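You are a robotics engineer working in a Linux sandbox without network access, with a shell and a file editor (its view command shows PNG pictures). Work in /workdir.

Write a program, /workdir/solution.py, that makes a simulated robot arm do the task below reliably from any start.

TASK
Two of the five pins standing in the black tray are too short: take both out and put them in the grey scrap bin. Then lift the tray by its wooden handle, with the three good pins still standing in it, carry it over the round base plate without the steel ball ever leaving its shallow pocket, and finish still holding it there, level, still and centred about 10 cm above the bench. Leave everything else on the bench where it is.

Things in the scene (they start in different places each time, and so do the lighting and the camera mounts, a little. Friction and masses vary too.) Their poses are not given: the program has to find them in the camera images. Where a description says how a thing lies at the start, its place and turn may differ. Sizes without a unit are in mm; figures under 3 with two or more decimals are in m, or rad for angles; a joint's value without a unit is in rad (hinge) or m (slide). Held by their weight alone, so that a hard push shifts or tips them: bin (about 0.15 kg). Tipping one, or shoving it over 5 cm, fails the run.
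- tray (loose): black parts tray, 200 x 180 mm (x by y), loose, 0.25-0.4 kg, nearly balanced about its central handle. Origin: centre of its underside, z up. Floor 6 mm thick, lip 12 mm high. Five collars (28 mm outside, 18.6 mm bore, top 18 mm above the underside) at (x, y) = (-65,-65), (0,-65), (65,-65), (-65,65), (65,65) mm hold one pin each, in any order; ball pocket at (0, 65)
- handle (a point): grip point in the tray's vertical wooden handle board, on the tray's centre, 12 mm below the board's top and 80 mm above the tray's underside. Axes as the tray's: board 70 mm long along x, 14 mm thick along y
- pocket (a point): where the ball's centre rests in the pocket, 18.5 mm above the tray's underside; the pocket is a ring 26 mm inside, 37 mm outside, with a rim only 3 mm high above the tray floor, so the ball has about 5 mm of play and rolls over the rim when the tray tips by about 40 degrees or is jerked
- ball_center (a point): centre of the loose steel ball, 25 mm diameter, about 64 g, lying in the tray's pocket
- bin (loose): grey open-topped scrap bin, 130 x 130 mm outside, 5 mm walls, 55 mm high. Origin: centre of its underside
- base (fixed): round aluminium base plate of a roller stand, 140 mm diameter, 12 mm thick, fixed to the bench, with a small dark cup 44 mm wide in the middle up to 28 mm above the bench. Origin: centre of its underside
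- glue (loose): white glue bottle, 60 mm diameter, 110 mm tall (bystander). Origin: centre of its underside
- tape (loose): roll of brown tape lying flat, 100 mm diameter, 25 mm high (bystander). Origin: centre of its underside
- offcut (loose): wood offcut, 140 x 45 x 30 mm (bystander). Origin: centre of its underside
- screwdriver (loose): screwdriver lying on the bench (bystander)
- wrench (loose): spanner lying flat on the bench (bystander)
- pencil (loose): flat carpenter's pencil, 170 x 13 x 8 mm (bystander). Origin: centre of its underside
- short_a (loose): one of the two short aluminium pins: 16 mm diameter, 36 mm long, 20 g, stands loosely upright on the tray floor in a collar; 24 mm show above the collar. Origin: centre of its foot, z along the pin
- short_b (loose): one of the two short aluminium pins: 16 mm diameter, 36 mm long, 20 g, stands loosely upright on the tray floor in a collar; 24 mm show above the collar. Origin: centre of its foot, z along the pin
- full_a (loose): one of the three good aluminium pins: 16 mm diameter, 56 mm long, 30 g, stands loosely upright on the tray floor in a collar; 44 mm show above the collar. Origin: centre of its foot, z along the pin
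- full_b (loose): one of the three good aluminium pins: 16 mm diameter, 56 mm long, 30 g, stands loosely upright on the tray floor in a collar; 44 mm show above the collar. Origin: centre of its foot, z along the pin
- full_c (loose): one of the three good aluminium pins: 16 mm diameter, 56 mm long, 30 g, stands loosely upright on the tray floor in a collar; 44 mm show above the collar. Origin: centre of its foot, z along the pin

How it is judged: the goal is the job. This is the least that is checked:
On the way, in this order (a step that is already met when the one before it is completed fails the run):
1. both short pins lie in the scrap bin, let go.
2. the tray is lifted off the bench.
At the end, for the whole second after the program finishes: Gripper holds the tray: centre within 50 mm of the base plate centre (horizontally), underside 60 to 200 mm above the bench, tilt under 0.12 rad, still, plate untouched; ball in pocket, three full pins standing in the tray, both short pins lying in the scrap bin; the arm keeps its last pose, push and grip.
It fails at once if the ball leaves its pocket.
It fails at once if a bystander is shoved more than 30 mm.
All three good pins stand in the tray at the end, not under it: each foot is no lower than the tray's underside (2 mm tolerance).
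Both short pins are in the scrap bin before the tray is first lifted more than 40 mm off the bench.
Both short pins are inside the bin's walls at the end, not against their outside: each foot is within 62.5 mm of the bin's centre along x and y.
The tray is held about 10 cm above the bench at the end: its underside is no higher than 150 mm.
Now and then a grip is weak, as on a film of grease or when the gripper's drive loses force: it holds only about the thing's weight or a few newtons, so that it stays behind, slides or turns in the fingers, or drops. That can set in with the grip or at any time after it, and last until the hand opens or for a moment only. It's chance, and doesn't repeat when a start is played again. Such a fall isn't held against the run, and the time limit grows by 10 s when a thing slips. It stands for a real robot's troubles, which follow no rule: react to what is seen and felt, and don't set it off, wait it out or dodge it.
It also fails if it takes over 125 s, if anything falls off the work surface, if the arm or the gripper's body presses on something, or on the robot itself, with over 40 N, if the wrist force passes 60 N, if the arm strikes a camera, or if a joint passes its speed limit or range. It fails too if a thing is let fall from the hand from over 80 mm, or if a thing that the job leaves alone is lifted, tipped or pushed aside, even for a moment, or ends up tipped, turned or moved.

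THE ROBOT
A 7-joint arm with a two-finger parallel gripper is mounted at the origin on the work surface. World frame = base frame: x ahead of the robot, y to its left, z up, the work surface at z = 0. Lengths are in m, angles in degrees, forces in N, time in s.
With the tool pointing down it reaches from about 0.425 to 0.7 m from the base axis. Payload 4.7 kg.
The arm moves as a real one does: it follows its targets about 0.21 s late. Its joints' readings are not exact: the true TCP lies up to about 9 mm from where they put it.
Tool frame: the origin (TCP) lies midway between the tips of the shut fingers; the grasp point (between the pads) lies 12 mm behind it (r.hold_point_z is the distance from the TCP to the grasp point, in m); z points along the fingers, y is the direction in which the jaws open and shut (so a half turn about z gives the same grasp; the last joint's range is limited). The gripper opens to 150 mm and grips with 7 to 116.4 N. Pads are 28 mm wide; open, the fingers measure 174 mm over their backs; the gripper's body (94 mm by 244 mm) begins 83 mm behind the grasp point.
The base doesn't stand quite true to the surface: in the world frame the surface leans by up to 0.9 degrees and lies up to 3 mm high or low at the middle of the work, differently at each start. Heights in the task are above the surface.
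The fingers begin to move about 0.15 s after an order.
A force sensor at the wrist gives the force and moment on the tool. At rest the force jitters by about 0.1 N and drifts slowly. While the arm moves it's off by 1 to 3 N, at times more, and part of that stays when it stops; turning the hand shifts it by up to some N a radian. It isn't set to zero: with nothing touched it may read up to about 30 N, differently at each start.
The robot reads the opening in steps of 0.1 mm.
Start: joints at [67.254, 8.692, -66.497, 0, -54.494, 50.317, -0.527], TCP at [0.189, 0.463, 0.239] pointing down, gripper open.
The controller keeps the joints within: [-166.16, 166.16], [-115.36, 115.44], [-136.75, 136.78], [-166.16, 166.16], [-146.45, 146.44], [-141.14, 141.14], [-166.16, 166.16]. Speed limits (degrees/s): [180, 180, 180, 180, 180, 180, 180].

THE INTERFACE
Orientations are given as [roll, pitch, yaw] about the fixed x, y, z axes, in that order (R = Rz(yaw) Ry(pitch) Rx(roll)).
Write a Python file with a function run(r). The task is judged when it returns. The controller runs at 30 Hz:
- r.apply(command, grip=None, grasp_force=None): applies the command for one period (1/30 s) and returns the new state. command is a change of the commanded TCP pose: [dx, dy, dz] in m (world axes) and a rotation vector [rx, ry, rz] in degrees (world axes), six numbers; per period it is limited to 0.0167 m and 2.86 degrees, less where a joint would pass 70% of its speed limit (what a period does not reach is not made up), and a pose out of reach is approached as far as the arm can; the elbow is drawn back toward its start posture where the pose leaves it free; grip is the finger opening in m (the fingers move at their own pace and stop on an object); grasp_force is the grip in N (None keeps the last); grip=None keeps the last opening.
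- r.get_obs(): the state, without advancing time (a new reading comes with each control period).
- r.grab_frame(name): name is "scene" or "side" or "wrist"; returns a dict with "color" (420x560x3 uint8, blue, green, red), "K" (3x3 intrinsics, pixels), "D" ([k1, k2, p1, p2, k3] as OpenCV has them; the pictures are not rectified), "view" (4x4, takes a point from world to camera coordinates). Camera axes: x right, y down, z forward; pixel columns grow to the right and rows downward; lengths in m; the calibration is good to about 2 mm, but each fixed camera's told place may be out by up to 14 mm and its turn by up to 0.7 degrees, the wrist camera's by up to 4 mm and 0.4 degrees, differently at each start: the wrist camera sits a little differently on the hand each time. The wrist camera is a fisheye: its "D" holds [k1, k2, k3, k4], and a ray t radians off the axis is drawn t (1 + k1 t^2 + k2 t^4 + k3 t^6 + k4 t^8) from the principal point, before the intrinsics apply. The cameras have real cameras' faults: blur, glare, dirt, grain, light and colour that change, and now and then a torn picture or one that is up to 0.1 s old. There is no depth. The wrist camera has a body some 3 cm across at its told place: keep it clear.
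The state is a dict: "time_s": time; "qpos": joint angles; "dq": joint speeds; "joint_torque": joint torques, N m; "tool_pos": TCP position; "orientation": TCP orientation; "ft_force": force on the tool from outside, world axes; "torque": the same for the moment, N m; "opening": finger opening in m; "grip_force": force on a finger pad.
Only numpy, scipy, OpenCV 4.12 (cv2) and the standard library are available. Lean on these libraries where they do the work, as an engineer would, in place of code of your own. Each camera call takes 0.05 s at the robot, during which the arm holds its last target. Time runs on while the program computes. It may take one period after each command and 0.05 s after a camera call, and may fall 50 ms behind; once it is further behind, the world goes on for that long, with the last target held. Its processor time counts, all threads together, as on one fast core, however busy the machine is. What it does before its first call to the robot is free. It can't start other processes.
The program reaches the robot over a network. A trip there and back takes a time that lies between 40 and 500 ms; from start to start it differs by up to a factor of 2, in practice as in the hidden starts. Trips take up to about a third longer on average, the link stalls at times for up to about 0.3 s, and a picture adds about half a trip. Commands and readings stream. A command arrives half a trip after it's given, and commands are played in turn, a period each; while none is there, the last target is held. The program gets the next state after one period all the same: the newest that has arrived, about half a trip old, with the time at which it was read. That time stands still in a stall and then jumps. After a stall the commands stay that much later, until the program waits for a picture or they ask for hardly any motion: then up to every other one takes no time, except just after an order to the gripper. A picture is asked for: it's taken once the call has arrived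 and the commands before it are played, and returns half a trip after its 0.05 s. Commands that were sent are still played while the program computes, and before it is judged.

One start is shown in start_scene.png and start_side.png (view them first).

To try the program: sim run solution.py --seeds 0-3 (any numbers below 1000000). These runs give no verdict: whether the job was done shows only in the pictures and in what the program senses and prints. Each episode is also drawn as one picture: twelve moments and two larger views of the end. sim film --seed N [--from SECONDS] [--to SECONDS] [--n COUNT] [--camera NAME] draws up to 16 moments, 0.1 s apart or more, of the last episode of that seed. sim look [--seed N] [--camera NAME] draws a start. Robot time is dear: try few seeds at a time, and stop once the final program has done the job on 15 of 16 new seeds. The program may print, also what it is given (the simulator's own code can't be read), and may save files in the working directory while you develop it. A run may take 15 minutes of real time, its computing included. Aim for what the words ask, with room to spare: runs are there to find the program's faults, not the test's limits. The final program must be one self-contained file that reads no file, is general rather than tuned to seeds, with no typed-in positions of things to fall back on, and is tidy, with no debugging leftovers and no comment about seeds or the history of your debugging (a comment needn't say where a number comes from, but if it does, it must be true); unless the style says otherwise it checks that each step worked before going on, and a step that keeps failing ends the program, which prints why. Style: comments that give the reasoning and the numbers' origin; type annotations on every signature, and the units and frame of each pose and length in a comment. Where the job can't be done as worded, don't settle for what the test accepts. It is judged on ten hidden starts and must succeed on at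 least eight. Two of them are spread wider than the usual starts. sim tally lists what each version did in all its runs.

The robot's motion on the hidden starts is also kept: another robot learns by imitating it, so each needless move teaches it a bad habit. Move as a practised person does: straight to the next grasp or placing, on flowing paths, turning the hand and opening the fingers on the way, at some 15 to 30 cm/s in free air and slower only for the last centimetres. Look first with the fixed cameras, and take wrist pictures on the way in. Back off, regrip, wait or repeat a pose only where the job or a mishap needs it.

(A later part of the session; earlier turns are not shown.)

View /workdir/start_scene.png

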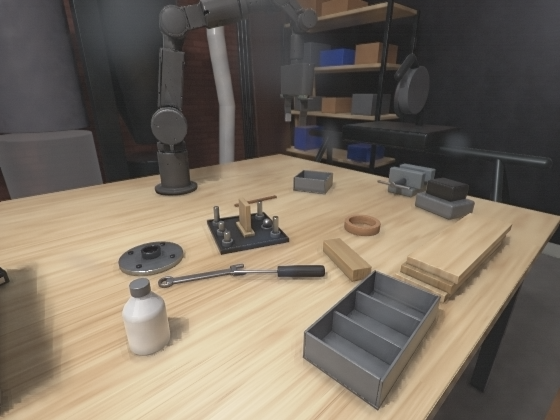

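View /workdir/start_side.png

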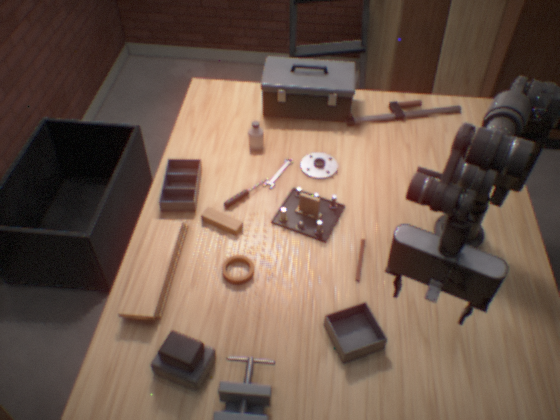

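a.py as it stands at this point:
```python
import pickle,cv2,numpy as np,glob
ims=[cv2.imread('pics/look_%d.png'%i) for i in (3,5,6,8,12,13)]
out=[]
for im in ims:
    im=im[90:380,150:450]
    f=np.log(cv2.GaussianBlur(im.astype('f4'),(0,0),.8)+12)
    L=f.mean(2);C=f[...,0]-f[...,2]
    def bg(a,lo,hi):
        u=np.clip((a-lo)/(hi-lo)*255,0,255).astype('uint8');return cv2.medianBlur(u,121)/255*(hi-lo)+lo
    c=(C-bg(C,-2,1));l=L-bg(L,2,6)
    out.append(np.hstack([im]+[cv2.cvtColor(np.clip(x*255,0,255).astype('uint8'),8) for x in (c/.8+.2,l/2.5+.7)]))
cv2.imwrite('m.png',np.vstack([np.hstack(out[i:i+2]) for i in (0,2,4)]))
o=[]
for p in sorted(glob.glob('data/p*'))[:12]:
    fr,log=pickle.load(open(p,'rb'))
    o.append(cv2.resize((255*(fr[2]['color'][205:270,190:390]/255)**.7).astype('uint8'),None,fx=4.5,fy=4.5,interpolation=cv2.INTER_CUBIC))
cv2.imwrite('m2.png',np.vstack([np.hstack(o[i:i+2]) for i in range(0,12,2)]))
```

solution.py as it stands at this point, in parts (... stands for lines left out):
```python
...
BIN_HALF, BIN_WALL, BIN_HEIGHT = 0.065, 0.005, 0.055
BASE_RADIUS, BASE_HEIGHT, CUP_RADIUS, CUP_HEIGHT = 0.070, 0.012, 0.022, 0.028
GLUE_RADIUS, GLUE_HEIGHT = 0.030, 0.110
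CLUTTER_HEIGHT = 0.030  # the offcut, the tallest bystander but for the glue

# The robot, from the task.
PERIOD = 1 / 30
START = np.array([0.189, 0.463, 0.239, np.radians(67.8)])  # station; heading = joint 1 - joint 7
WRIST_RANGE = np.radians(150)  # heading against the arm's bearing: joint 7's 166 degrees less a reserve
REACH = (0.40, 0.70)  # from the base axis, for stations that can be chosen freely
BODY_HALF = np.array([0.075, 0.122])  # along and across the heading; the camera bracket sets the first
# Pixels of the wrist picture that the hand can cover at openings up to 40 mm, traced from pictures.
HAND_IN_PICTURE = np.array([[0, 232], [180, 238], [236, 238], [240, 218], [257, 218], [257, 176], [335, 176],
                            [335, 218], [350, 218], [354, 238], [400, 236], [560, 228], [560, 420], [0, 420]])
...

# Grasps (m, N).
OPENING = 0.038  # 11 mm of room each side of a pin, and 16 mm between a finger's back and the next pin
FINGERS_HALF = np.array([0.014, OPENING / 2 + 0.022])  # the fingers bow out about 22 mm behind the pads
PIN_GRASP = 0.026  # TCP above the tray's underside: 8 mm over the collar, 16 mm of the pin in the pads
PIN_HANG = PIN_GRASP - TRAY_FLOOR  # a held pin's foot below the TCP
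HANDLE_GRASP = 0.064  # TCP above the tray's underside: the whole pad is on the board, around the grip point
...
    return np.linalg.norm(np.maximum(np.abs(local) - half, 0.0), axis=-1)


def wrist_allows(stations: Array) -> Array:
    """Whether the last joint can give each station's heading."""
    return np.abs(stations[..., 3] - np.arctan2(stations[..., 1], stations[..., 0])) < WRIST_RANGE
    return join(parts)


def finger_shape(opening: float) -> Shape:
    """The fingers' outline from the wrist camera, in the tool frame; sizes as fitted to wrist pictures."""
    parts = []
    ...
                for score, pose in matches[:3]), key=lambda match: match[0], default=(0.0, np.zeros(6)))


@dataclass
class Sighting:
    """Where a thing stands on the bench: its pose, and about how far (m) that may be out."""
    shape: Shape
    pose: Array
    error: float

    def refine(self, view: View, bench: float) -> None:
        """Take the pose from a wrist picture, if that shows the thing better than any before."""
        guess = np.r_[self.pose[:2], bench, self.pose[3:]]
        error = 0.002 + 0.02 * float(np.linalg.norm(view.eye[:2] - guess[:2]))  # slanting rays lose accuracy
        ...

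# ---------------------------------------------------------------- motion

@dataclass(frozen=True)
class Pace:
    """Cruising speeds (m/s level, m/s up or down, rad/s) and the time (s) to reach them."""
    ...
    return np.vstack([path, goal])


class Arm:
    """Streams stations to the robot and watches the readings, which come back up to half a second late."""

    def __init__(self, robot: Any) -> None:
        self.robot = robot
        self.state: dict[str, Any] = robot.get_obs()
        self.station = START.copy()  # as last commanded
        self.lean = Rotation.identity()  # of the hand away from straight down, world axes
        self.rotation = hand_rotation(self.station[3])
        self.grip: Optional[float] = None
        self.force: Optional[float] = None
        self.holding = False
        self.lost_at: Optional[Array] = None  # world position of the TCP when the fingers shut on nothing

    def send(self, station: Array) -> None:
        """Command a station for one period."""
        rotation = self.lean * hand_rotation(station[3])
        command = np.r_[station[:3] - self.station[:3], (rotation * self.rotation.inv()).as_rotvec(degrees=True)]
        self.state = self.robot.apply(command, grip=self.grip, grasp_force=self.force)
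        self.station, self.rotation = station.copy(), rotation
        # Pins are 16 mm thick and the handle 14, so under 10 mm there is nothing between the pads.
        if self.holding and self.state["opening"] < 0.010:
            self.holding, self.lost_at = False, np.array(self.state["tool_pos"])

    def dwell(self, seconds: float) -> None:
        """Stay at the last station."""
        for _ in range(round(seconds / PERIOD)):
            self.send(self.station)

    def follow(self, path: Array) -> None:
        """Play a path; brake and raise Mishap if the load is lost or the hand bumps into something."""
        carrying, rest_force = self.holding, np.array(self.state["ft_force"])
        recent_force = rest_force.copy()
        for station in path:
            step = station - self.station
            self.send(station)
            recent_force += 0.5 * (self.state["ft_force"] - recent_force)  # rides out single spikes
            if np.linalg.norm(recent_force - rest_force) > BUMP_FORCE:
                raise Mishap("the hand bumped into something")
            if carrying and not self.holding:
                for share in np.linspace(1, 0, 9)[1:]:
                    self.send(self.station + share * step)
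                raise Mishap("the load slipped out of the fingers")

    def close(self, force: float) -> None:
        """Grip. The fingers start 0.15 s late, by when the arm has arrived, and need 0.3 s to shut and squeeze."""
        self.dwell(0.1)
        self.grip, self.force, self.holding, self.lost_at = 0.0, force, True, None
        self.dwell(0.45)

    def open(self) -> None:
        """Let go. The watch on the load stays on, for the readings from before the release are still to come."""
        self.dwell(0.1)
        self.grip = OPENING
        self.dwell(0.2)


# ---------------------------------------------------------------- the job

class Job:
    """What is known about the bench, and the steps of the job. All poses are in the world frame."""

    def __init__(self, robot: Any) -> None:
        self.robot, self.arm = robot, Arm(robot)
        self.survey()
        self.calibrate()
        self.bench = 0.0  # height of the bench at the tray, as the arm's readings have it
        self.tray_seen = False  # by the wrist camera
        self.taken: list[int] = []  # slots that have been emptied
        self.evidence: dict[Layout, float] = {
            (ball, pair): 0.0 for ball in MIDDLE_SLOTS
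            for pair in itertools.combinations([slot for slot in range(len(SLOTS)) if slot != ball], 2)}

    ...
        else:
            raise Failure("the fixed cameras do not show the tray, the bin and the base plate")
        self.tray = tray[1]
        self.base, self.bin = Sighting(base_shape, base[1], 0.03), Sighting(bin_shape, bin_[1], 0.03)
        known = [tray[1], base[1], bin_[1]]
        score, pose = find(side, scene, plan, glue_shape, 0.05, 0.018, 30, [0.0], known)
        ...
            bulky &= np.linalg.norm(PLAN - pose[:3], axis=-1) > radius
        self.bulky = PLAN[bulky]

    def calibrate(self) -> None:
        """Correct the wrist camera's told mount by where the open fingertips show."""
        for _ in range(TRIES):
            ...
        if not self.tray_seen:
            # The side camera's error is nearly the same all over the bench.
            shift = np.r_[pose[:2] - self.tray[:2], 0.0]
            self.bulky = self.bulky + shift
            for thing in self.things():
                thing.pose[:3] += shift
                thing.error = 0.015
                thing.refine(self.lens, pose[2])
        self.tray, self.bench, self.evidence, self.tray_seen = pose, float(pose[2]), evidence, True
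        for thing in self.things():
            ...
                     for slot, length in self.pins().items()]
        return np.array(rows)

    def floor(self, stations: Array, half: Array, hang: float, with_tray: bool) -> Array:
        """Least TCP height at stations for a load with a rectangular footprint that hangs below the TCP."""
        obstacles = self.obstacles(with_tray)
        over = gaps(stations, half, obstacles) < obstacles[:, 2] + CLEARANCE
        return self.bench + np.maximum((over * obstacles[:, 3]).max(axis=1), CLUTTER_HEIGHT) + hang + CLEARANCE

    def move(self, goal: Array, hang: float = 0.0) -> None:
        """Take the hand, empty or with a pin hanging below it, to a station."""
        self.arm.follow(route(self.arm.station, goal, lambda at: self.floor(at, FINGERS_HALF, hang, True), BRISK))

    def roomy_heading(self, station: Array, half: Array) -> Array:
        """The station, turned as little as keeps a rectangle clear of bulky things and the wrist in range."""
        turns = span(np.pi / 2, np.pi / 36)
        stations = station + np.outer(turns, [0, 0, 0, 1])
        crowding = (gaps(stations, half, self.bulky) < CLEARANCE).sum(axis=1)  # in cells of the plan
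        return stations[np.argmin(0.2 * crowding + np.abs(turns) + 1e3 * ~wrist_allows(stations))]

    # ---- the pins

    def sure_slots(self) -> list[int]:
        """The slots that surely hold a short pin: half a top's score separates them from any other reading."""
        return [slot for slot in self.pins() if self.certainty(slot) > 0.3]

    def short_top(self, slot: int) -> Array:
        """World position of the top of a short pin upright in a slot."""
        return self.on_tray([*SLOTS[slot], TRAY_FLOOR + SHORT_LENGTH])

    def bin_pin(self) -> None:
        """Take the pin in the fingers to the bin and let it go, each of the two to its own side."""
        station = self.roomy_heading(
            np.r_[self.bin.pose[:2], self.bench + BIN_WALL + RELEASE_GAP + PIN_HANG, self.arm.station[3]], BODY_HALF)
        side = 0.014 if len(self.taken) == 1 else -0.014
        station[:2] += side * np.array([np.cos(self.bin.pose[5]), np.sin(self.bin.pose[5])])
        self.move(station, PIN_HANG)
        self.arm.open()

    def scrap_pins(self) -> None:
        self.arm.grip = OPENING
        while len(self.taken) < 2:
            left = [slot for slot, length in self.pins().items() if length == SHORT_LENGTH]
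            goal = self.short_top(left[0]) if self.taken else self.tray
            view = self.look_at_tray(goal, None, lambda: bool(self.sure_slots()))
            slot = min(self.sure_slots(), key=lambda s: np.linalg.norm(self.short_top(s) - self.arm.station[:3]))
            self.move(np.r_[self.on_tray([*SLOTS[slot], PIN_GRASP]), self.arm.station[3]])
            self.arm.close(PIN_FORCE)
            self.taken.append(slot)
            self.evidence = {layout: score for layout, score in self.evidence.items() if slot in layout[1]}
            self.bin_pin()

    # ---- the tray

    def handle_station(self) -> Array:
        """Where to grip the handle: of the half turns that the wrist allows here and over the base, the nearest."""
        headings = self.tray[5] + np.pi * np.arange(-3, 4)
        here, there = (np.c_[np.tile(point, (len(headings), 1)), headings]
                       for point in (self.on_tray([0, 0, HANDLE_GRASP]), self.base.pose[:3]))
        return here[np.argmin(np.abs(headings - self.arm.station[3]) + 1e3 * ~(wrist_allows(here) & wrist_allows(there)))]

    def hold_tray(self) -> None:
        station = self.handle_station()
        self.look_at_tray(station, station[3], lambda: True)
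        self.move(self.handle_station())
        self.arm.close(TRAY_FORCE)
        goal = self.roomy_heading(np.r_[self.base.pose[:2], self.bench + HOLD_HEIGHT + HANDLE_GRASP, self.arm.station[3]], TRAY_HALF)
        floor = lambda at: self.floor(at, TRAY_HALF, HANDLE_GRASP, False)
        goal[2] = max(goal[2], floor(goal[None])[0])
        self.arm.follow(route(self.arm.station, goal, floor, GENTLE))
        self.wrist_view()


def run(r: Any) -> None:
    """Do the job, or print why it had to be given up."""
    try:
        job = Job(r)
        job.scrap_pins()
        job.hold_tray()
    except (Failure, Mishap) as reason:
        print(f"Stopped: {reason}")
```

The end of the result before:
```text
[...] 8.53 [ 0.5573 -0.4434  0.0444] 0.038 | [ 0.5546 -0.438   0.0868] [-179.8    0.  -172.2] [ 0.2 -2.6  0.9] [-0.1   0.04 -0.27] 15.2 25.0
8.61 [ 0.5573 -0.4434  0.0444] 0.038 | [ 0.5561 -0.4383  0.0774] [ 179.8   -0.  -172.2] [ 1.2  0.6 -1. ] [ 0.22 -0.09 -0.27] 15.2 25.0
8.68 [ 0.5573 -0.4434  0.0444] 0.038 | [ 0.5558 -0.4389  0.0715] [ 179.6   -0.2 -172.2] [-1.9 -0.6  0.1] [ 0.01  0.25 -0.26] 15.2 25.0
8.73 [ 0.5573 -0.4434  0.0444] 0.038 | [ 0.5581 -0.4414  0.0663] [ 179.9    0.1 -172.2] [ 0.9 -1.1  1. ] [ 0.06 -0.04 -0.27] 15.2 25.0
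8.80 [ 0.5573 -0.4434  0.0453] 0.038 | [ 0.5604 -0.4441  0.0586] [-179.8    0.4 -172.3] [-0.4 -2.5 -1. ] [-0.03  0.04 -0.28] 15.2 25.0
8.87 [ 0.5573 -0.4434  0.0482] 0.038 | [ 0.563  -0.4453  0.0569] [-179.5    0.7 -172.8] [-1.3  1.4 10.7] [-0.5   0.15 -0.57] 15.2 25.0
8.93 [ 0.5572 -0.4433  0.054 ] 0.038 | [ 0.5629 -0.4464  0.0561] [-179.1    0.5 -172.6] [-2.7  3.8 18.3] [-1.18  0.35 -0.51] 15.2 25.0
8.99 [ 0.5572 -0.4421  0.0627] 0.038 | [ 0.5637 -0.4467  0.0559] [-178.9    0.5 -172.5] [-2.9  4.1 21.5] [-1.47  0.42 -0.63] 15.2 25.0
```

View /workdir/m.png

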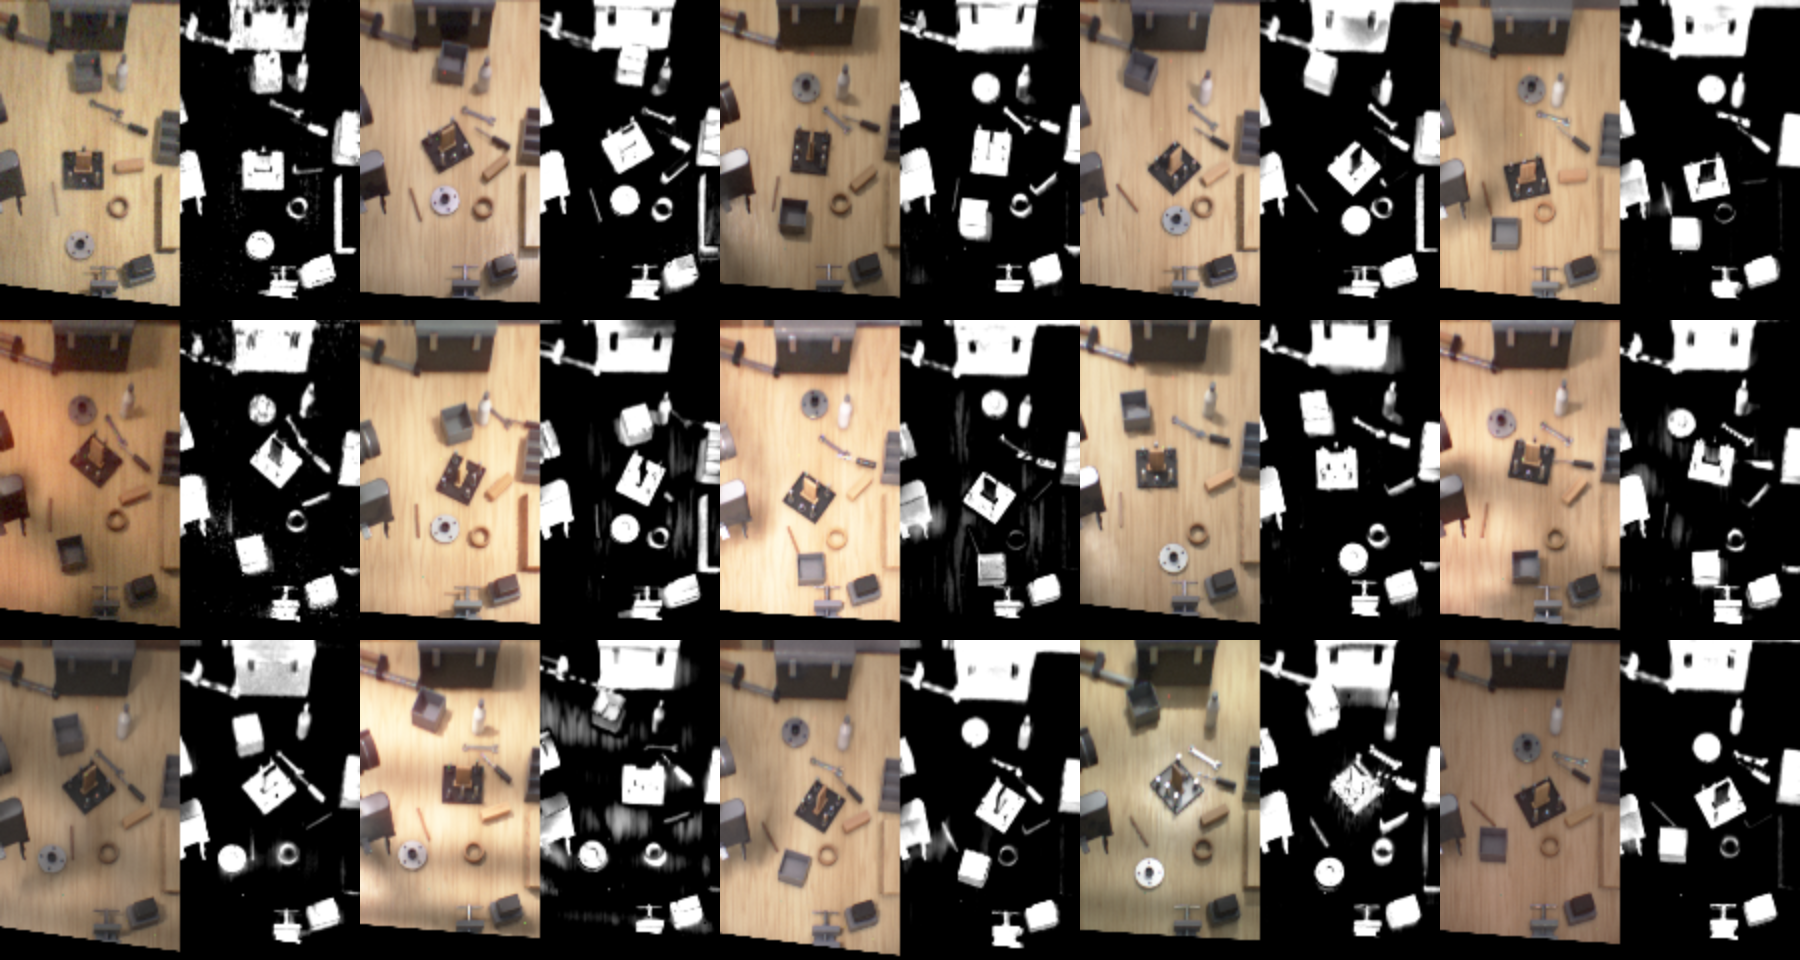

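```bash
cd /workdir; python - <<'E'
s=open('solution.py').read()
def rep(a,b):
    global s
    assert s.count(a)==1,a
    s=s.replace(a,b)
def between(a,b,new):
    global s
    i=s.index(a);j=s.index(b,i);s=s[:i]+new+s[j:]

rep('''BODY_HALF = np.array([0.075, 0.122])  # along and across the heading; the camera bracket sets the first
''','''# Footprints are rectangles about the TCP: [ahead, behind, to either side] of the heading.
BODY = np.array([0.080, 0.047, 0.122])  # the gripper's body; ahead, its camera bracket as sized from pictures
BODY_RISE = 0.085  # the lowest parts of the body above the TCP, the bracket and the finger slides, from pictures
''')
rep('''FINGERS_HALF = np.array([0.014, OPENING / 2 + 0.022])  # the fingers bow out about 22 mm behind the pads
''','''FINGERS = np.array([0.014, 0.014, OPENING / 2 + 0.022])  # footprint; they bow out to about 22 mm behind the pads
HELD_TRAY = TRAY_HALF[[0, 0, 1]]  # footprint
''')
rep('''CLUTTER_HEIGHT = 0.030  # the offcut, the tallest bystander but for the glue
''','''CLUTTER_HEIGHT = 0.030  # the offcut, the tallest bystander but for the glue
BULKY_HEIGHT = 0.155  # not from the task: the toolbox's lid as measured, taken for anything large and unknown
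''')
between('def gaps(','def wrist_allows','''def gaps(stations: Array, footprint: Array, points: Array) -> Array:
    """Horizontal distances (station, point) from a footprint at each station to world points."""
    ahead, behind, aside = footprint
    local = along_across(points[None, :, :2] - stations[:, None, :2], stations[:, None, 3])
    return np.linalg.norm(local - np.clip(local, [-behind, -aside], [ahead, aside]), axis=-1)


''')
rep('''def finger_shape(''','''def lying_pin(eye: Array) -> Edges:
    """A short pin on its side along x, origin at its centre: its two flanks and the outer half of each end."""
    across = np.cross([1.0, 0.0, 0.0], eye)
    across /= np.linalg.norm(across)
    parts = []
    for s in (-1, 1):
        end = np.array([s * SHORT_LENGTH / 2, 0.0, 0.0])
        parts.append(line(s * PIN_RADIUS * across - 0.9 * end, s * PIN_RADIUS * across + 0.9 * end, 7))
        outward = np.cross(across, [1.0, 0.0, 0.0]) * (-1 if s * eye[0] > SHORT_LENGTH / 2 else 1)
        angle = np.linspace(-0.8, 0.8, 5)[:, None]
        parts.append((end + PIN_RADIUS * (np.cos(angle) * outward + np.sin(angle) * across),
                      np.cos(angle) * across - np.sin(angle) * outward))
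    return join(parts)


def standing_pin(eye: Array) -> Edges:
    """A short pin on its foot, origin at its centre: its top, its flanks and the near side of its foot."""
    half = SHORT_LENGTH / 2
    foot, tangents = circle([0.0, 0.0, -half], PIN_RADIUS, 10)
    near = foot[:, :2] @ eye[:2] > 0
    sides = PIN_RADIUS * np.outer([1, -1], [-eye[1], eye[0]]) / np.hypot(eye[0], eye[1])
    return join([circle([0.0, 0.0, half], PIN_RADIUS, 12), (foot[near], tangents[near]),
                 *(line([*side, -half], [*side, half], 4) for side in sides)])


def finger_shape(''')
between('@dataclass\nclass Sighting','    def refine','''class Sighting:
    """Where a thing stands on the bench: its pose, and about how far (m) that may be out."""

    def __init__(self, shape: Shape, pose: Array) -> None:
        self.shape, self.pose, self.error = shape, pose.copy(), 0.02
        self.surveyed = pose  # as the side camera has it

''')
between('class Arm:','# ---------------------------------------------------------------- the job','''class Arm:
    """Streams stations to the robot and watches the readings, which come back about half a second late."""

    def __init__(self, robot: Any) -> None:
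        self.robot = robot
        self.state: dict[str, Any] = robot.get_obs()
        # Commands are changes of the commanded pose, which is the start pose, not the slightly sagging reading.
        self.station = START.copy()
        self.lean = np.zeros(3)  # of the hand away from straight down: rotation vector, world axes
        self.rotation = hand_rotation(self.station[3])
        self.grip: Optional[float] = None
        self.force: Optional[float] = None
        self.holding = False  # from the order to grip until the readings show the fingers open or empty
        self.lost_at: Optional[Array] = None  # world position of the TCP when the fingers shut on nothing

    def send(self, station: Array) -> None:
        """Command a station for one period."""
        rotation = Rotation.from_rotvec(self.lean) * hand_rotation(station[3])
        command = np.r_[station[:3] - self.station[:3], (rotation * self.rotation.inv()).as_rotvec(degrees=True)]
        self.state = self.robot.apply(command, grip=self.grip, grasp_force=self.force)
        self.station, self.rotation = station.copy(), rotation
        # Pins are 16 mm thick and the handle 14, so under 10 mm there is nothing between the pads.
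        if self.holding and self.state["opening"] < 0.010:
            self.holding, self.lost_at = False, np.array(self.state["tool_pos"])
        elif self.holding and self.grip and self.state["opening"] > self.grip - 0.005:
            self.holding = False

    def dwell(self, seconds: float) -> None:
        """Stay at the last station."""
        for _ in range(round(seconds / PERIOD)):
            self.send(self.station)

    def follow(self, path: Array, lean: Optional[Array] = None) -> None:
        """Play a path, coming to a lean on the way; raise Mishap if the load is lost or the hand bumps."""
        watching, rest_force = self.lost_at is None, np.array(self.state["ft_force"])
        recent_force = rest_force.copy()
        leans = np.linspace(self.lean, self.lean if lean is None else lean, len(path))
        for k, station in enumerate(path):
            step, self.lean = station - self.station, leans[k]
            self.send(station)
            recent_force += 0.5 * (self.state["ft_force"] - recent_force)  # rides out single spikes
            if np.linalg.norm(recent_force - rest_force) > BUMP_FORCE:
                for earlier in path[k::-1][:30]:  # a second back, to before the touch
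                    self.send(earlier)
                raise Mishap("the hand bumped into something")
            if watching and self.lost_at is not None:
                for share in np.linspace(1, 0, 9)[1:]:  # brake
                    self.send(self.station + share * step)
                raise Mishap("the load slipped out of the fingers")

    def close(self, force: float) -> None:
        """Grip. The fingers start 0.15 s late, by when the arm has arrived, and need 0.2 s to shut and squeeze."""
        self.dwell(0.1)
        self.grip, self.force, self.holding, self.lost_at = 0.0, force, True, None
        self.dwell(0.35)

    def open(self) -> None:
        """Let go. The watch on the load stays on, for the readings from before the release are still to come."""
        self.dwell(0.1)
        self.grip = max(OPENING, self.state["opening"] + 0.012)
        self.dwell(0.2)


''')
rep('''        self.taken: list[int] = []  # slots that have been emptied
''','''        self.taken: list[int] = []  # slots that have been emptied
        self.album: list[View] = []  # wrist pictures from before the first pin was last gripped
''')
between("        self.base, self.bin = Sighting","    def calibrate",'''        self.base, self.bin = Sighting(base_shape, base[1]), Sighting(bin_shape, bin_[1])
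        score, pose = find(side, scene, plan, glue_shape, 0.05, 0.018, 30, [0.0], [tray[1], base[1], bin_[1]])
        print('DBG glue', score, pose[:2])
        self.glue = Sighting(glue_shape, pose) if score > 0.42 else None
        # Whatever fills 13 by 23 cm of the plan is larger than the bin and the plate: furniture to keep away from.
        filled = ndimage.gaussian_filter(plan, 1.0) > 0.7
        bulky = ndimage.binary_opening(ndimage.binary_fill_holes(filled), np.ones((13, 23)))
        bulky &= ~ndimage.binary_erosion(bulky, iterations=4) & (np.linalg.norm(PLAN - self.tray[:3], axis=-1) > 0.2)
        self.bulky = PLAN[bulky]  # its rim, world points as the side camera has them

''')
rep('''            self.bulky = self.bulky + shift
''','')
rep('''                thing.error = 0.015
''','')
rep('''    def floor(self, stations: Array, half: Array,''','''    def floor(self, stations: Array, footprint: Array,''')
rep("a load with a rectangular footprint that hangs below the TCP","something of a footprint that hangs below the TCP")
rep("gaps(stations, half, obstacles)","gaps(stations, footprint, obstacles)")
between("    def move(self","def run(r",'''    def move(self, goal: Array, hang: float = 0.0) -> None:
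        """Take the hand, empty or with a pin hanging below it, to a station."""
        path = route(self.arm.station, goal, lambda at: self.floor(at, FINGERS, hang, True), BRISK)
        self.arm.follow(path, lean=np.zeros(3))

    def make_room(self, station: Array, footprint: Array, near: Sighting, slack: float) -> tuple[Array, float]:
        """A station turned, and if need be shifted by up to `slack`, as little as keeps a footprint off bulky things.

        Returns it with the gap left. `near` is a thing close by, which shows the side camera's error there.
        """
        changes = grid(span(slack, 0.01), span(slack, 0.01), [0.0], span(1.75, 0.0875))
        changes = changes[np.hypot(changes[:, 0], changes[:, 1]) < slack + 1e-6]
        bulky = self.bulky + (near.pose - near.surveyed)[:3]
        bulky = bulky[np.linalg.norm(bulky[:, :2] - station[:2], axis=1) < 0.21]
        stations, wanted = station + changes, 0.025  # CLEARANCE and a cell of the plan
        # Summed over the cells, the shortfall of room still ranks stations that all overlap.
        room = gaps(stations, footprint, bulky)
        cost = (20 * np.maximum(wanted - room, 0).sum(axis=1) + 0.3 * np.abs(changes[:, 3])
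                + 20 * np.hypot(changes[:, 0], changes[:, 1]) + 1e3 * ~wrist_allows(stations))
        best = int(np.argmin(cost))
        print('DBG room', np.round(changes[best], 3), room[best].min(initial=np.inf))
        return stations[best], float(room[best].min(initial=np.inf))

    # ---- the pins

    def sure_slots(self) -> list[int]:
        """The slots that surely hold a short pin: half a top's score separates them from any other reading."""
        return [slot for slot in self.pins() if self.certainty(slot) > 0.3]

    def short_top(self, slot: int) -> Array:
        """World position of the top of a short pin upright in a slot."""
        return self.on_tray([*SLOTS[slot], TRAY_FLOOR + SHORT_LENGTH])

    def grip_pin(self, slot: int) -> None:
        """Come down on the short pin in a slot and grip it. The fingers fit between the pins at any heading."""
        self.move(np.r_[self.on_tray([*SLOTS[slot], PIN_GRASP]), self.arm.station[3]])
        self.arm.close(PIN_FORCE)

    def pick_pin(self) -> None:
        """Grip the nearer of the short pins that are still in the tray."""
        left = [slot for slot, length in self.pins().items() if length == SHORT_LENGTH]
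        goal = self.short_top(left[0]) if self.taken else self.tray
        self.album.append(self.look_at_tray(goal, None, lambda: bool(self.sure_slots())))
        slot = min(self.sure_slots(), key=lambda s: np.linalg.norm(self.short_top(s) - self.arm.station[:3]))
        self.grip_pin(slot)
        self.taken.append(slot)
        self.evidence = {layout: score for layout, score in self.evidence.items() if slot in layout[1]}

    def bin_pin(self) -> None:
        """Take the pin in the fingers to the bin and let it go, each of the two to its own side."""
        yaw = (self.bin.pose[5] + np.pi / 4) % (np.pi / 2) - np.pi / 4  # of the wall most nearly along x
        place = self.bin.pose[:2] + (0.014 if len(self.taken) == 1 else -0.014) * np.array([np.cos(yaw), np.sin(yaw)])
        station = np.r_[place, self.bench + BIN_WALL + RELEASE_GAP + PIN_HANG, self.arm.station[3]]
        station, gap = self.make_room(station, BODY, self.bin, 0.01)
        if gap < CLEARANCE:  # then the body stays above what is near; the pin falls 6 cm, within the 8 allowed
            station[2] = self.bench + BULKY_HEIGHT + CLEARANCE - BODY_RISE
        self.move(station, PIN_HANG)
        self.arm.open()

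    def over_bin(self, point: Array, margin: float) -> bool:
        """Whether a world point is inside the bin's walls, seen from above, by a margin."""
        return bool(np.abs(along_across(point[:2] - self.bin.pose[:2], self.bin.pose[5])).max() < BIN_HALF - margin)

    def spot_pin(self, view: View, around: Array, radius: float) -> Optional[tuple[Shape, Array]]:
        """The shape and pose of a loose short pin near a world point: one that earlier pictures do not show."""
        tile = 0.048
        offsets = grid(span(radius, tile), span(radius, tile))
        from_world = np.linalg.inv(pose_matrix(self.tray))
        matches = []
        for place in around[:2] + offsets[np.linalg.norm(offsets, axis=1) <= radius]:
            local = transform(from_world, np.r_[place, self.bench])
            ground = self.bench + (TRAY_FLOOR if (np.abs(local[:2]) < TRAY_HALF).all() else 0.0)
            for shape, height, turns in ((lying_pin, PIN_RADIUS, np.arange(12) * np.pi / 12),
                                         (standing_pin, SHORT_LENGTH / 2, [0.0])):
                matches.append((*view.search(shape, np.r_[place, ground + height, 0, 0, 0], 0.026, 0.002, turns), shape))
        best, found = 0.25, None
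        for score, pose, shape in sorted(matches, key=lambda match: -match[0])[:12]:
            pose, _ = view.fit(shape, pose, pose, [0.003, 0.003, 0.001, 0.001, 0.001, 0.2], (2.0, 1.7))
            score = view.search(shape, pose, 0.001, 0.001)[0]
            before = max(old.search(shape, pose, 0.006, 0.0015, span(0.1, 0.1))[0] for old in (self.lens, *self.album))
            if score > .4: print('DBG cand', shape.__name__, np.round(pose[[0, 1, 5]], 3), round(score, 2), round(before, 2))
            if score > 0.5 and score - before > best and not self.over_bin(pose, 0.0):
                best, found = score - before, (shape, pose)
        return found

    def recover_pin(self) -> None:
        raise Failure("pin lost at %s" % self.arm.lost_at)

    # ---- the tray

    def handle_station(self) -> Array:
        """Where to grip the handle: of the half turns that the wrist allows here and over the base, the nearest."""
        headings = self.tray[5] + np.pi * np.arange(-3, 4)
        here, there = (np.c_[np.tile(point, (len(headings), 1)), headings]
                       for point in (self.on_tray([0, 0, HANDLE_GRASP]), self.base.pose[:3]))
        return here[np.argmin(np.abs(headings - self.arm.station[3]) + 1e3 * ~(wrist_allows(here) & wrist_allows(there)))]

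    def carry_floor(self, stations: Array) -> Array:
        """Least TCP height at stations with the tray in the hand."""
        return self.floor(stations, HELD_TRAY, HANDLE_GRASP, False)

    def held_tray(self, expected: Array) -> Optional[Array]:
        """The pose of the tray in the hand, near an expected one, from a wrist picture; None if it is not seen.

        Between flat pads it can only slide, and swing about the jaws' axis, which is its pitch.
        """
        view, shape = self.wrist_view(), loaded_tray(self.pins())
        pivot = np.array([0.0, 0.0, HANDLE_GRASP + self.robot.hold_point_z])
        guesses = []
        for drop, swing in grid([0.0, 0.007, 0.014, 0.021], span(0.24, 0.06)):
            guess = expected + [0, 0, -drop, 0, swing, 0]
            guess[:3] += transform(pose_matrix(expected), pivot) - [0, 0, drop] - transform(pose_matrix(guess), pivot)
            guesses.append(view.search(shape, guess, 0.006, 0.0015))
        _, pose = max(guesses, key=lambda guess: guess[0])
        pose, share = view.fit(shape, pose, expected, [0.01, 0.01, 0.015, 0.005, 0.1, 0.01])
        pose[:3] = view.eye + RANGE_SCALE * (pose[:3] - view.eye)
        print('DBG held', np.round((pose - expected) * [1e3, 1e3, 1e3, 1, 1, 1], 3), share, self.arm.state['grip_force'])
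        return pose if share > 0.3 else None  # the hand hides about half of it

    def hold_tray(self) -> None:
        station = self.handle_station()
        self.look_at_tray(station, station[3], lambda: True)
        station = self.handle_station()
        self.move(station)
        self.arm.close(TRAY_FORCE)
        goal = np.r_[self.base.pose[:2], self.bench + HOLD_HEIGHT + HANDLE_GRASP, station[3]]
        goal, _ = self.make_room(goal, HELD_TRAY, self.base, 0.03)
        goal[2] = max(goal[2], self.carry_floor(goal[None])[0])
        self.arm.follow(route(station, goal, self.carry_floor, GENTLE))
        self.held_tray(np.r_[goal[:2], goal[2] - HANDLE_GRASP, 0, 0, self.tray[5] + goal[3] - station[3]])

    def do(self) -> None:
        while len(self.taken) < 2:
            self.arm.grip = OPENING
            self.pick_pin()
            self.bin_pin()
        self.hold_tray()


''')
rep('''        job = Job(r)
        job.scrap_pins()
        job.hold_tray()
''','''        Job(r).do()
''')
open('solution.py','w').write(s)
E
cat > t5.py <<'E'
import pickle,glob,cv2,numpy as np
import solution as S
class Fake:
    hold_point_z=.0115
    def __init__(s,fr): s.fr=fr;s.o=fr[2]['obs']
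    def get_obs(s): return s.o
    def grab_frame(s,n): return next(f for f in s.fr if f['name']==n)
if __name__=='__main__':
  for p in sorted(glob.glob('runs/*'))+sorted(glob.glob('data/p*')):
    fr,log=pickle.load(open(p,'rb'));j=S.Job(Fake(fr))
    b=j.bulky;m=(abs(b[:,0]-.55)<.1)&(b[:,1]<0)
    print('   bulky',len(b),'front',b[m,1].max(initial=-9),'x',b[b[:,1]<-.5,0].min(initial=9),b[b[:,1]<-.5,0].max(initial=0),'other',(b[:,1]>-.5).sum())
    for f in [f for f in fr[3:] if f['name']=='wrist'][:2]:
        j.measure_tray(S.View(f,j.mount_fix@f['view'],True,True),.048)
    print('   corr',[np.round((t.pose-t.surveyed)[:2]*1000) for t in j.things()])
E
python t5.py | grep -v -e "DBG cal" -e "DBG tray"
```

```text
DBG survey [0.71 0.78 0.55]
DBG glue 0.5684238274892172 [ 0.69596176 -0.37450473]
   bulky 0 front -9.0 x 9.0 0.0 other 0
DBG   [([0.544, -0.426], 0.015), ([0.502, 0.413], 0.006), ([0.709, -0.396], 0.015)] [0.32, 0.37]
   corr [array([ 11., -15.]), array([  2., -13.]), array([ 13., -21.])]
DBG survey [0.81 0.87 0.74]
DBG glue 0.5704277952512106 [ 0.71059565 -0.36194119]
   bulky 401 front -0.5699999999999998 x 0.3799999999999999 0.7299999999999996 other 0
DBG   [([0.544, -0.446], 0.013), ([0.513, 0.203], 0.004), ([0.698, -0.369], 0.012)] [1.15, 0.8]
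   corr [array([-15.,  -4.]), array([-7., -0.]), array([-12.,  -7.])]
DBG survey [0.72 0.82 0.74]
DBG glue 0.5991346836090088 [ 0.70038239 -0.32716184]
   bulky 406 front -0.5699999999999998 x 0.3999999999999998 0.7599999999999997 other 0
DBG   [([0.44, 0.295], 0.005), ([0.496, -0.355], 0.012), ([0.673, -0.321], 0.012)] [0.78, 1.28]
DBG   [([0.44, 0.295], 0.005), ([0.496, -0.355], 0.012), ([0.672, -0.321], 0.012)] [1.75, 1.54]
   corr [array([-25.,  -7.]), array([-29.,   2.]), array([-28.,   6.])]
DBG survey [0.77 0.85 0.75]
DBG glue 0.637723962465922 [ 0.71530344 -0.30479864]
   bulky 426 front -0.5599999999999998 x 0.3699999999999999 0.7299999999999996 other 0
DBG   [([0.401, -0.408], 0.02), ([0.579, 0.295], 0.004), ([0.717, -0.322], 0.013)] [1.21, 1.17]
DBG   [([0.401, -0.408], 0.02), ([0.579, 0.295], 0.004), ([0.715, -0.313], 0.007)] [1.52, 1.79]
   corr [array([-1., -6.]), array([-0., -7.]), array([-0., -8.])]
DBG survey [0.76 0.82 0.75]
DBG glue 0.6469624837239584 [ 0.6815806  -0.29647249]
   bulky 437 front -0.5399999999999998 x 0.3699999999999999 0.7299999999999996 other 0
DBG   [([0.422, 0.364], 0.007), ([0.548, -0.375], 0.013), ([0.677, -0.318], 0.012)] [0.39, 0.39]
   corr [array([  1., -20.]), array([ -1., -26.]), array([ -4., -22.])]
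DBG survey [0.72 0.8  0.68]
DBG glue 0.54706738392512 [ 0.72512039 -0.33309062]
   bulky 409 front -0.5599999999999998 x 0.3899999999999999 0.7399999999999997 other 0
DBG   [([0.452, 0.373], 0.006), ([0.497, -0.362], 0.012), ([0.72, -0.351], 0.013)] [0.33, 0.7]
DBG   [([0.452, 0.373], 0.006), ([0.497, -0.357], 0.008), ([0.72, -0.348], 0.009)] [1.38, 0.99]
   corr [array([ -3., -12.]), array([ -7., -14.]), array([ -5., -15.])]
DBG survey [0.74 0.86 0.66]
DBG glue 0.6311831076939901 [ 0.70475818 -0.30138909]
   bulky 280 front -0.5599999999999998 x 0.3899999999999999 0.6499999999999997 other 0
DBG   [([0.557, -0.262], 0.01), ([0.503, 0.234], 0.02), ([0.688, -0.313], 0.012)] [1.33, 1.25]
DBG   [([0.557, -0.262], 0.01), ([0.507, 0.248], 0.009), ([0.687, -0.31], 0.007)] [2.31, 2.25]
   corr [array([-15., -11.]), array([-13.,   6.]), array([-17.,  -8.])]
DBG survey [0.81 0.82 0.73]
DBG glue 0.6781954367955526 [ 0.71069351 -0.28815545]
   bulky 439 front -0.5399999999999998 x 0.3899999999999999 0.7499999999999997 other 0
DBG   [([0.537, 0.452], 0.008), ([0.552, -0.399], 0.013), ([0.698, -0.308], 0.012)] [0.89, 0.5]
DBG   [([0.537, 0.452], 0.008), ([0.552, -0.399], 0.013), ([0.698, -0.303], 0.007)] [2.11, 1.29]
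   corr [array([-11.,  -5.]), array([-17., -26.]), array([-12., -15.])]
DBG survey [0.69 0.86 0.75]
DBG glue 0.49464938044548035 [ 0.73570986 -0.33763286]
   bulky 256 front -0.5799999999999998 x 0.43999999999999984 0.6999999999999996 other 0
DBG   [([0.376, -0.292], 0.012), ([0.562, 0.407], 0.007), ([0.735, -0.309], 0.013)] [0.77, 0.72]
DBG   [([0.376, -0.292], 0.012), ([0.562, 0.407], 0.007), ([0.735, -0.307], 0.008)] [0.77, 0.83]
   corr [array([ 3., 22.]), array([ 2., 15.]), array([-0., 31.])]
DBG survey [0.7  0.77 0.78]
DBG glue 0.632088859875997 [ 0.69657487 -0.35216984]
   bulky 419 front -0.5699999999999998 x 0.3799999999999999 0.7399999999999997 other 0
DBG   [([0.511, 0.438], 0.007), ([0.39, -0.29], 0.011), ([0.684, -0.348], 0.013)] [0.1, 0.15]
DBG   [([0.511, 0.438], 0.007), ([0.39, -0.29], 0.011), ([0.685, -0.347], 0.008)] [0.1, 0.83]
   corr [array([-13., -15.]), array([-10., -12.]), array([-12.,   5.])]
DBG survey [0.73 0.77 0.73]
DBG glue 0.6331067681312561 [ 0.70629696 -0.33349366]
   bulky 430 front -0.5499999999999998 x 0.3799999999999999 0.7399999999999997 other 0
DBG   [([0.423, -0.329], 0.012), ([0.345, 0.273], 0.02), ([0.697, -0.369], 0.013)] [1.08, 0.64]
DBG   [([0.423, -0.329], 0.012), ([0.343, 0.291], 0.011), ([0.696, -0.365], 0.008)] [1.79, 1.16]
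   corr [array([-13., -35.]), array([-13.,  -6.]), array([-10., -31.])]
DBG survey [0.69 0.84 0.71]
DBG glue 0.6158905625343323 [ 0.68233248 -0.3583525 ]
   bulky 419 front -0.5699999999999998 x 0.4099999999999998 0.7699999999999997 other 0
DBG   [([0.405, -0.423], 0.014), ([0.328, 0.272], 0.02), ([0.651, -0.362], 0.013)] [0.46, 1.04]
DBG   [([0.405, -0.423], 0.014), ([0.329, 0.283], 0.011), ([0.651, -0.354], 0.008)] [1.48, 2.71]
   corr [array([-36., -11.]), array([-31.,   6.]), array([-31.,   4.])]
DBG survey [0.73 0.84 0.72]
DBG glue 0.6635722120602926 [ 0.71043402 -0.27962112]
   bulky 459 front -0.5199999999999998 x 0.3799999999999999 0.7499999999999997 other 0
DBG   [([0.462, 0.318], 0.009), ([0.457, -0.389], 0.013), ([0.705, -0.338], 0.012)] [1.1, 0.87]
DBG   [([0.462, 0.318], 0.009), ([0.457, -0.389], 0.013), ([0.704, -0.329], 0.008)] [1.69, 1.52]
   corr [array([ -8., -43.]), array([-13., -61.]), array([ -6., -50.])]
DBG survey [0.64 0.84 0.57]
DBG glue 0.53535395860672 [ 0.74864408 -0.38950486]
   bulky 418 front -0.5699999999999998 x 0.3899999999999999 0.7499999999999997 other 0
DBG   [([0.389, -0.443], 0.014), ([0.432, 0.358], 0.007), ([0.726, -0.392], 0.014)] [0.78, 1.04]
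DBG   [([0.389, -0.443], 0.014), ([0.432, 0.358], 0.007), ([0.725, -0.381], 0.009)] [1.64, 2.05]
   corr [array([-22., -16.]), array([-8., -9.]), array([-23.,   9.])]
DBG survey [0.78 0.77 0.74]
DBG glue 0.6840922832489014 [ 0.6732786  -0.36390516]
   bulky 424 front -0.5699999999999998 x 0.3599999999999999 0.7299999999999996 other 0
DBG   [([0.366, 0.244], 0.02), ([0.536, -0.264], 0.01), ([0.68, -0.371], 0.013)] [1.48, 0.91]
DBG   [([0.369, 0.253], 0.01), ([0.536, -0.264], 0.01), ([0.679, -0.361], 0.008)] [2.84, 1.68]
   corr [array([ 6., 10.]), array([  6., -10.]), array([6., 3.])]
DBG survey [0.72 0.84 0.74]
DBG glue 0.5636037389437357 [ 0.73822776 -0.35761838]
   bulky 0 front -9.0 x 9.0 0.0 other 0
DBG   [([0.535, 0.351], 0.006), ([0.365, -0.417], 0.014), ([0.707, -0.361], 0.013)] [0.63, 0.61]
   corr [array([-17.,  -4.]), array([-35.,   6.]), array([-31.,  -3.])]
DBG survey [0.69 0.83 0.75]
DBG glue 0.5527075529098511 [ 0.72063794 -0.35814065]
   bulky 451 front -0.5199999999999998 x 0.3599999999999999 0.7199999999999996 other 0
DBG   [([0.466, 0.4], 0.007), ([0.422, -0.321], 0.012), ([0.713, -0.365], 0.013)] [1.21, 0.55]
DBG   [([0.466, 0.4], 0.007), ([0.422, -0.321], 0.012), ([0.715, -0.372], 0.008)] [2.7, 2.15]
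   corr [array([  6., -13.]), array([ -3., -13.]), array([ -6., -14.])]
DBG survey [0.67 0.87 0.68]
DBG glue 0.5179014305273691 [ 0.74865979 -0.41838319]
   bulky 328 front -0.5699999999999998 x 0.3999999999999998 0.7499999999999997 other 0
DBG   [([0.545, -0.385], 0.013), ([0.575, 0.398], 0.007), ([0.725, -0.402], 0.014)] [1.37, 1.21]
DBG   [([0.545, -0.385], 0.013), ([0.575, 0.398], 0.007), ([0.723, -0.392], 0.009)] [2.15, 2.45]
   corr [array([-23.,   7.]), array([-24.,   6.]), array([-26.,  26.])]
```

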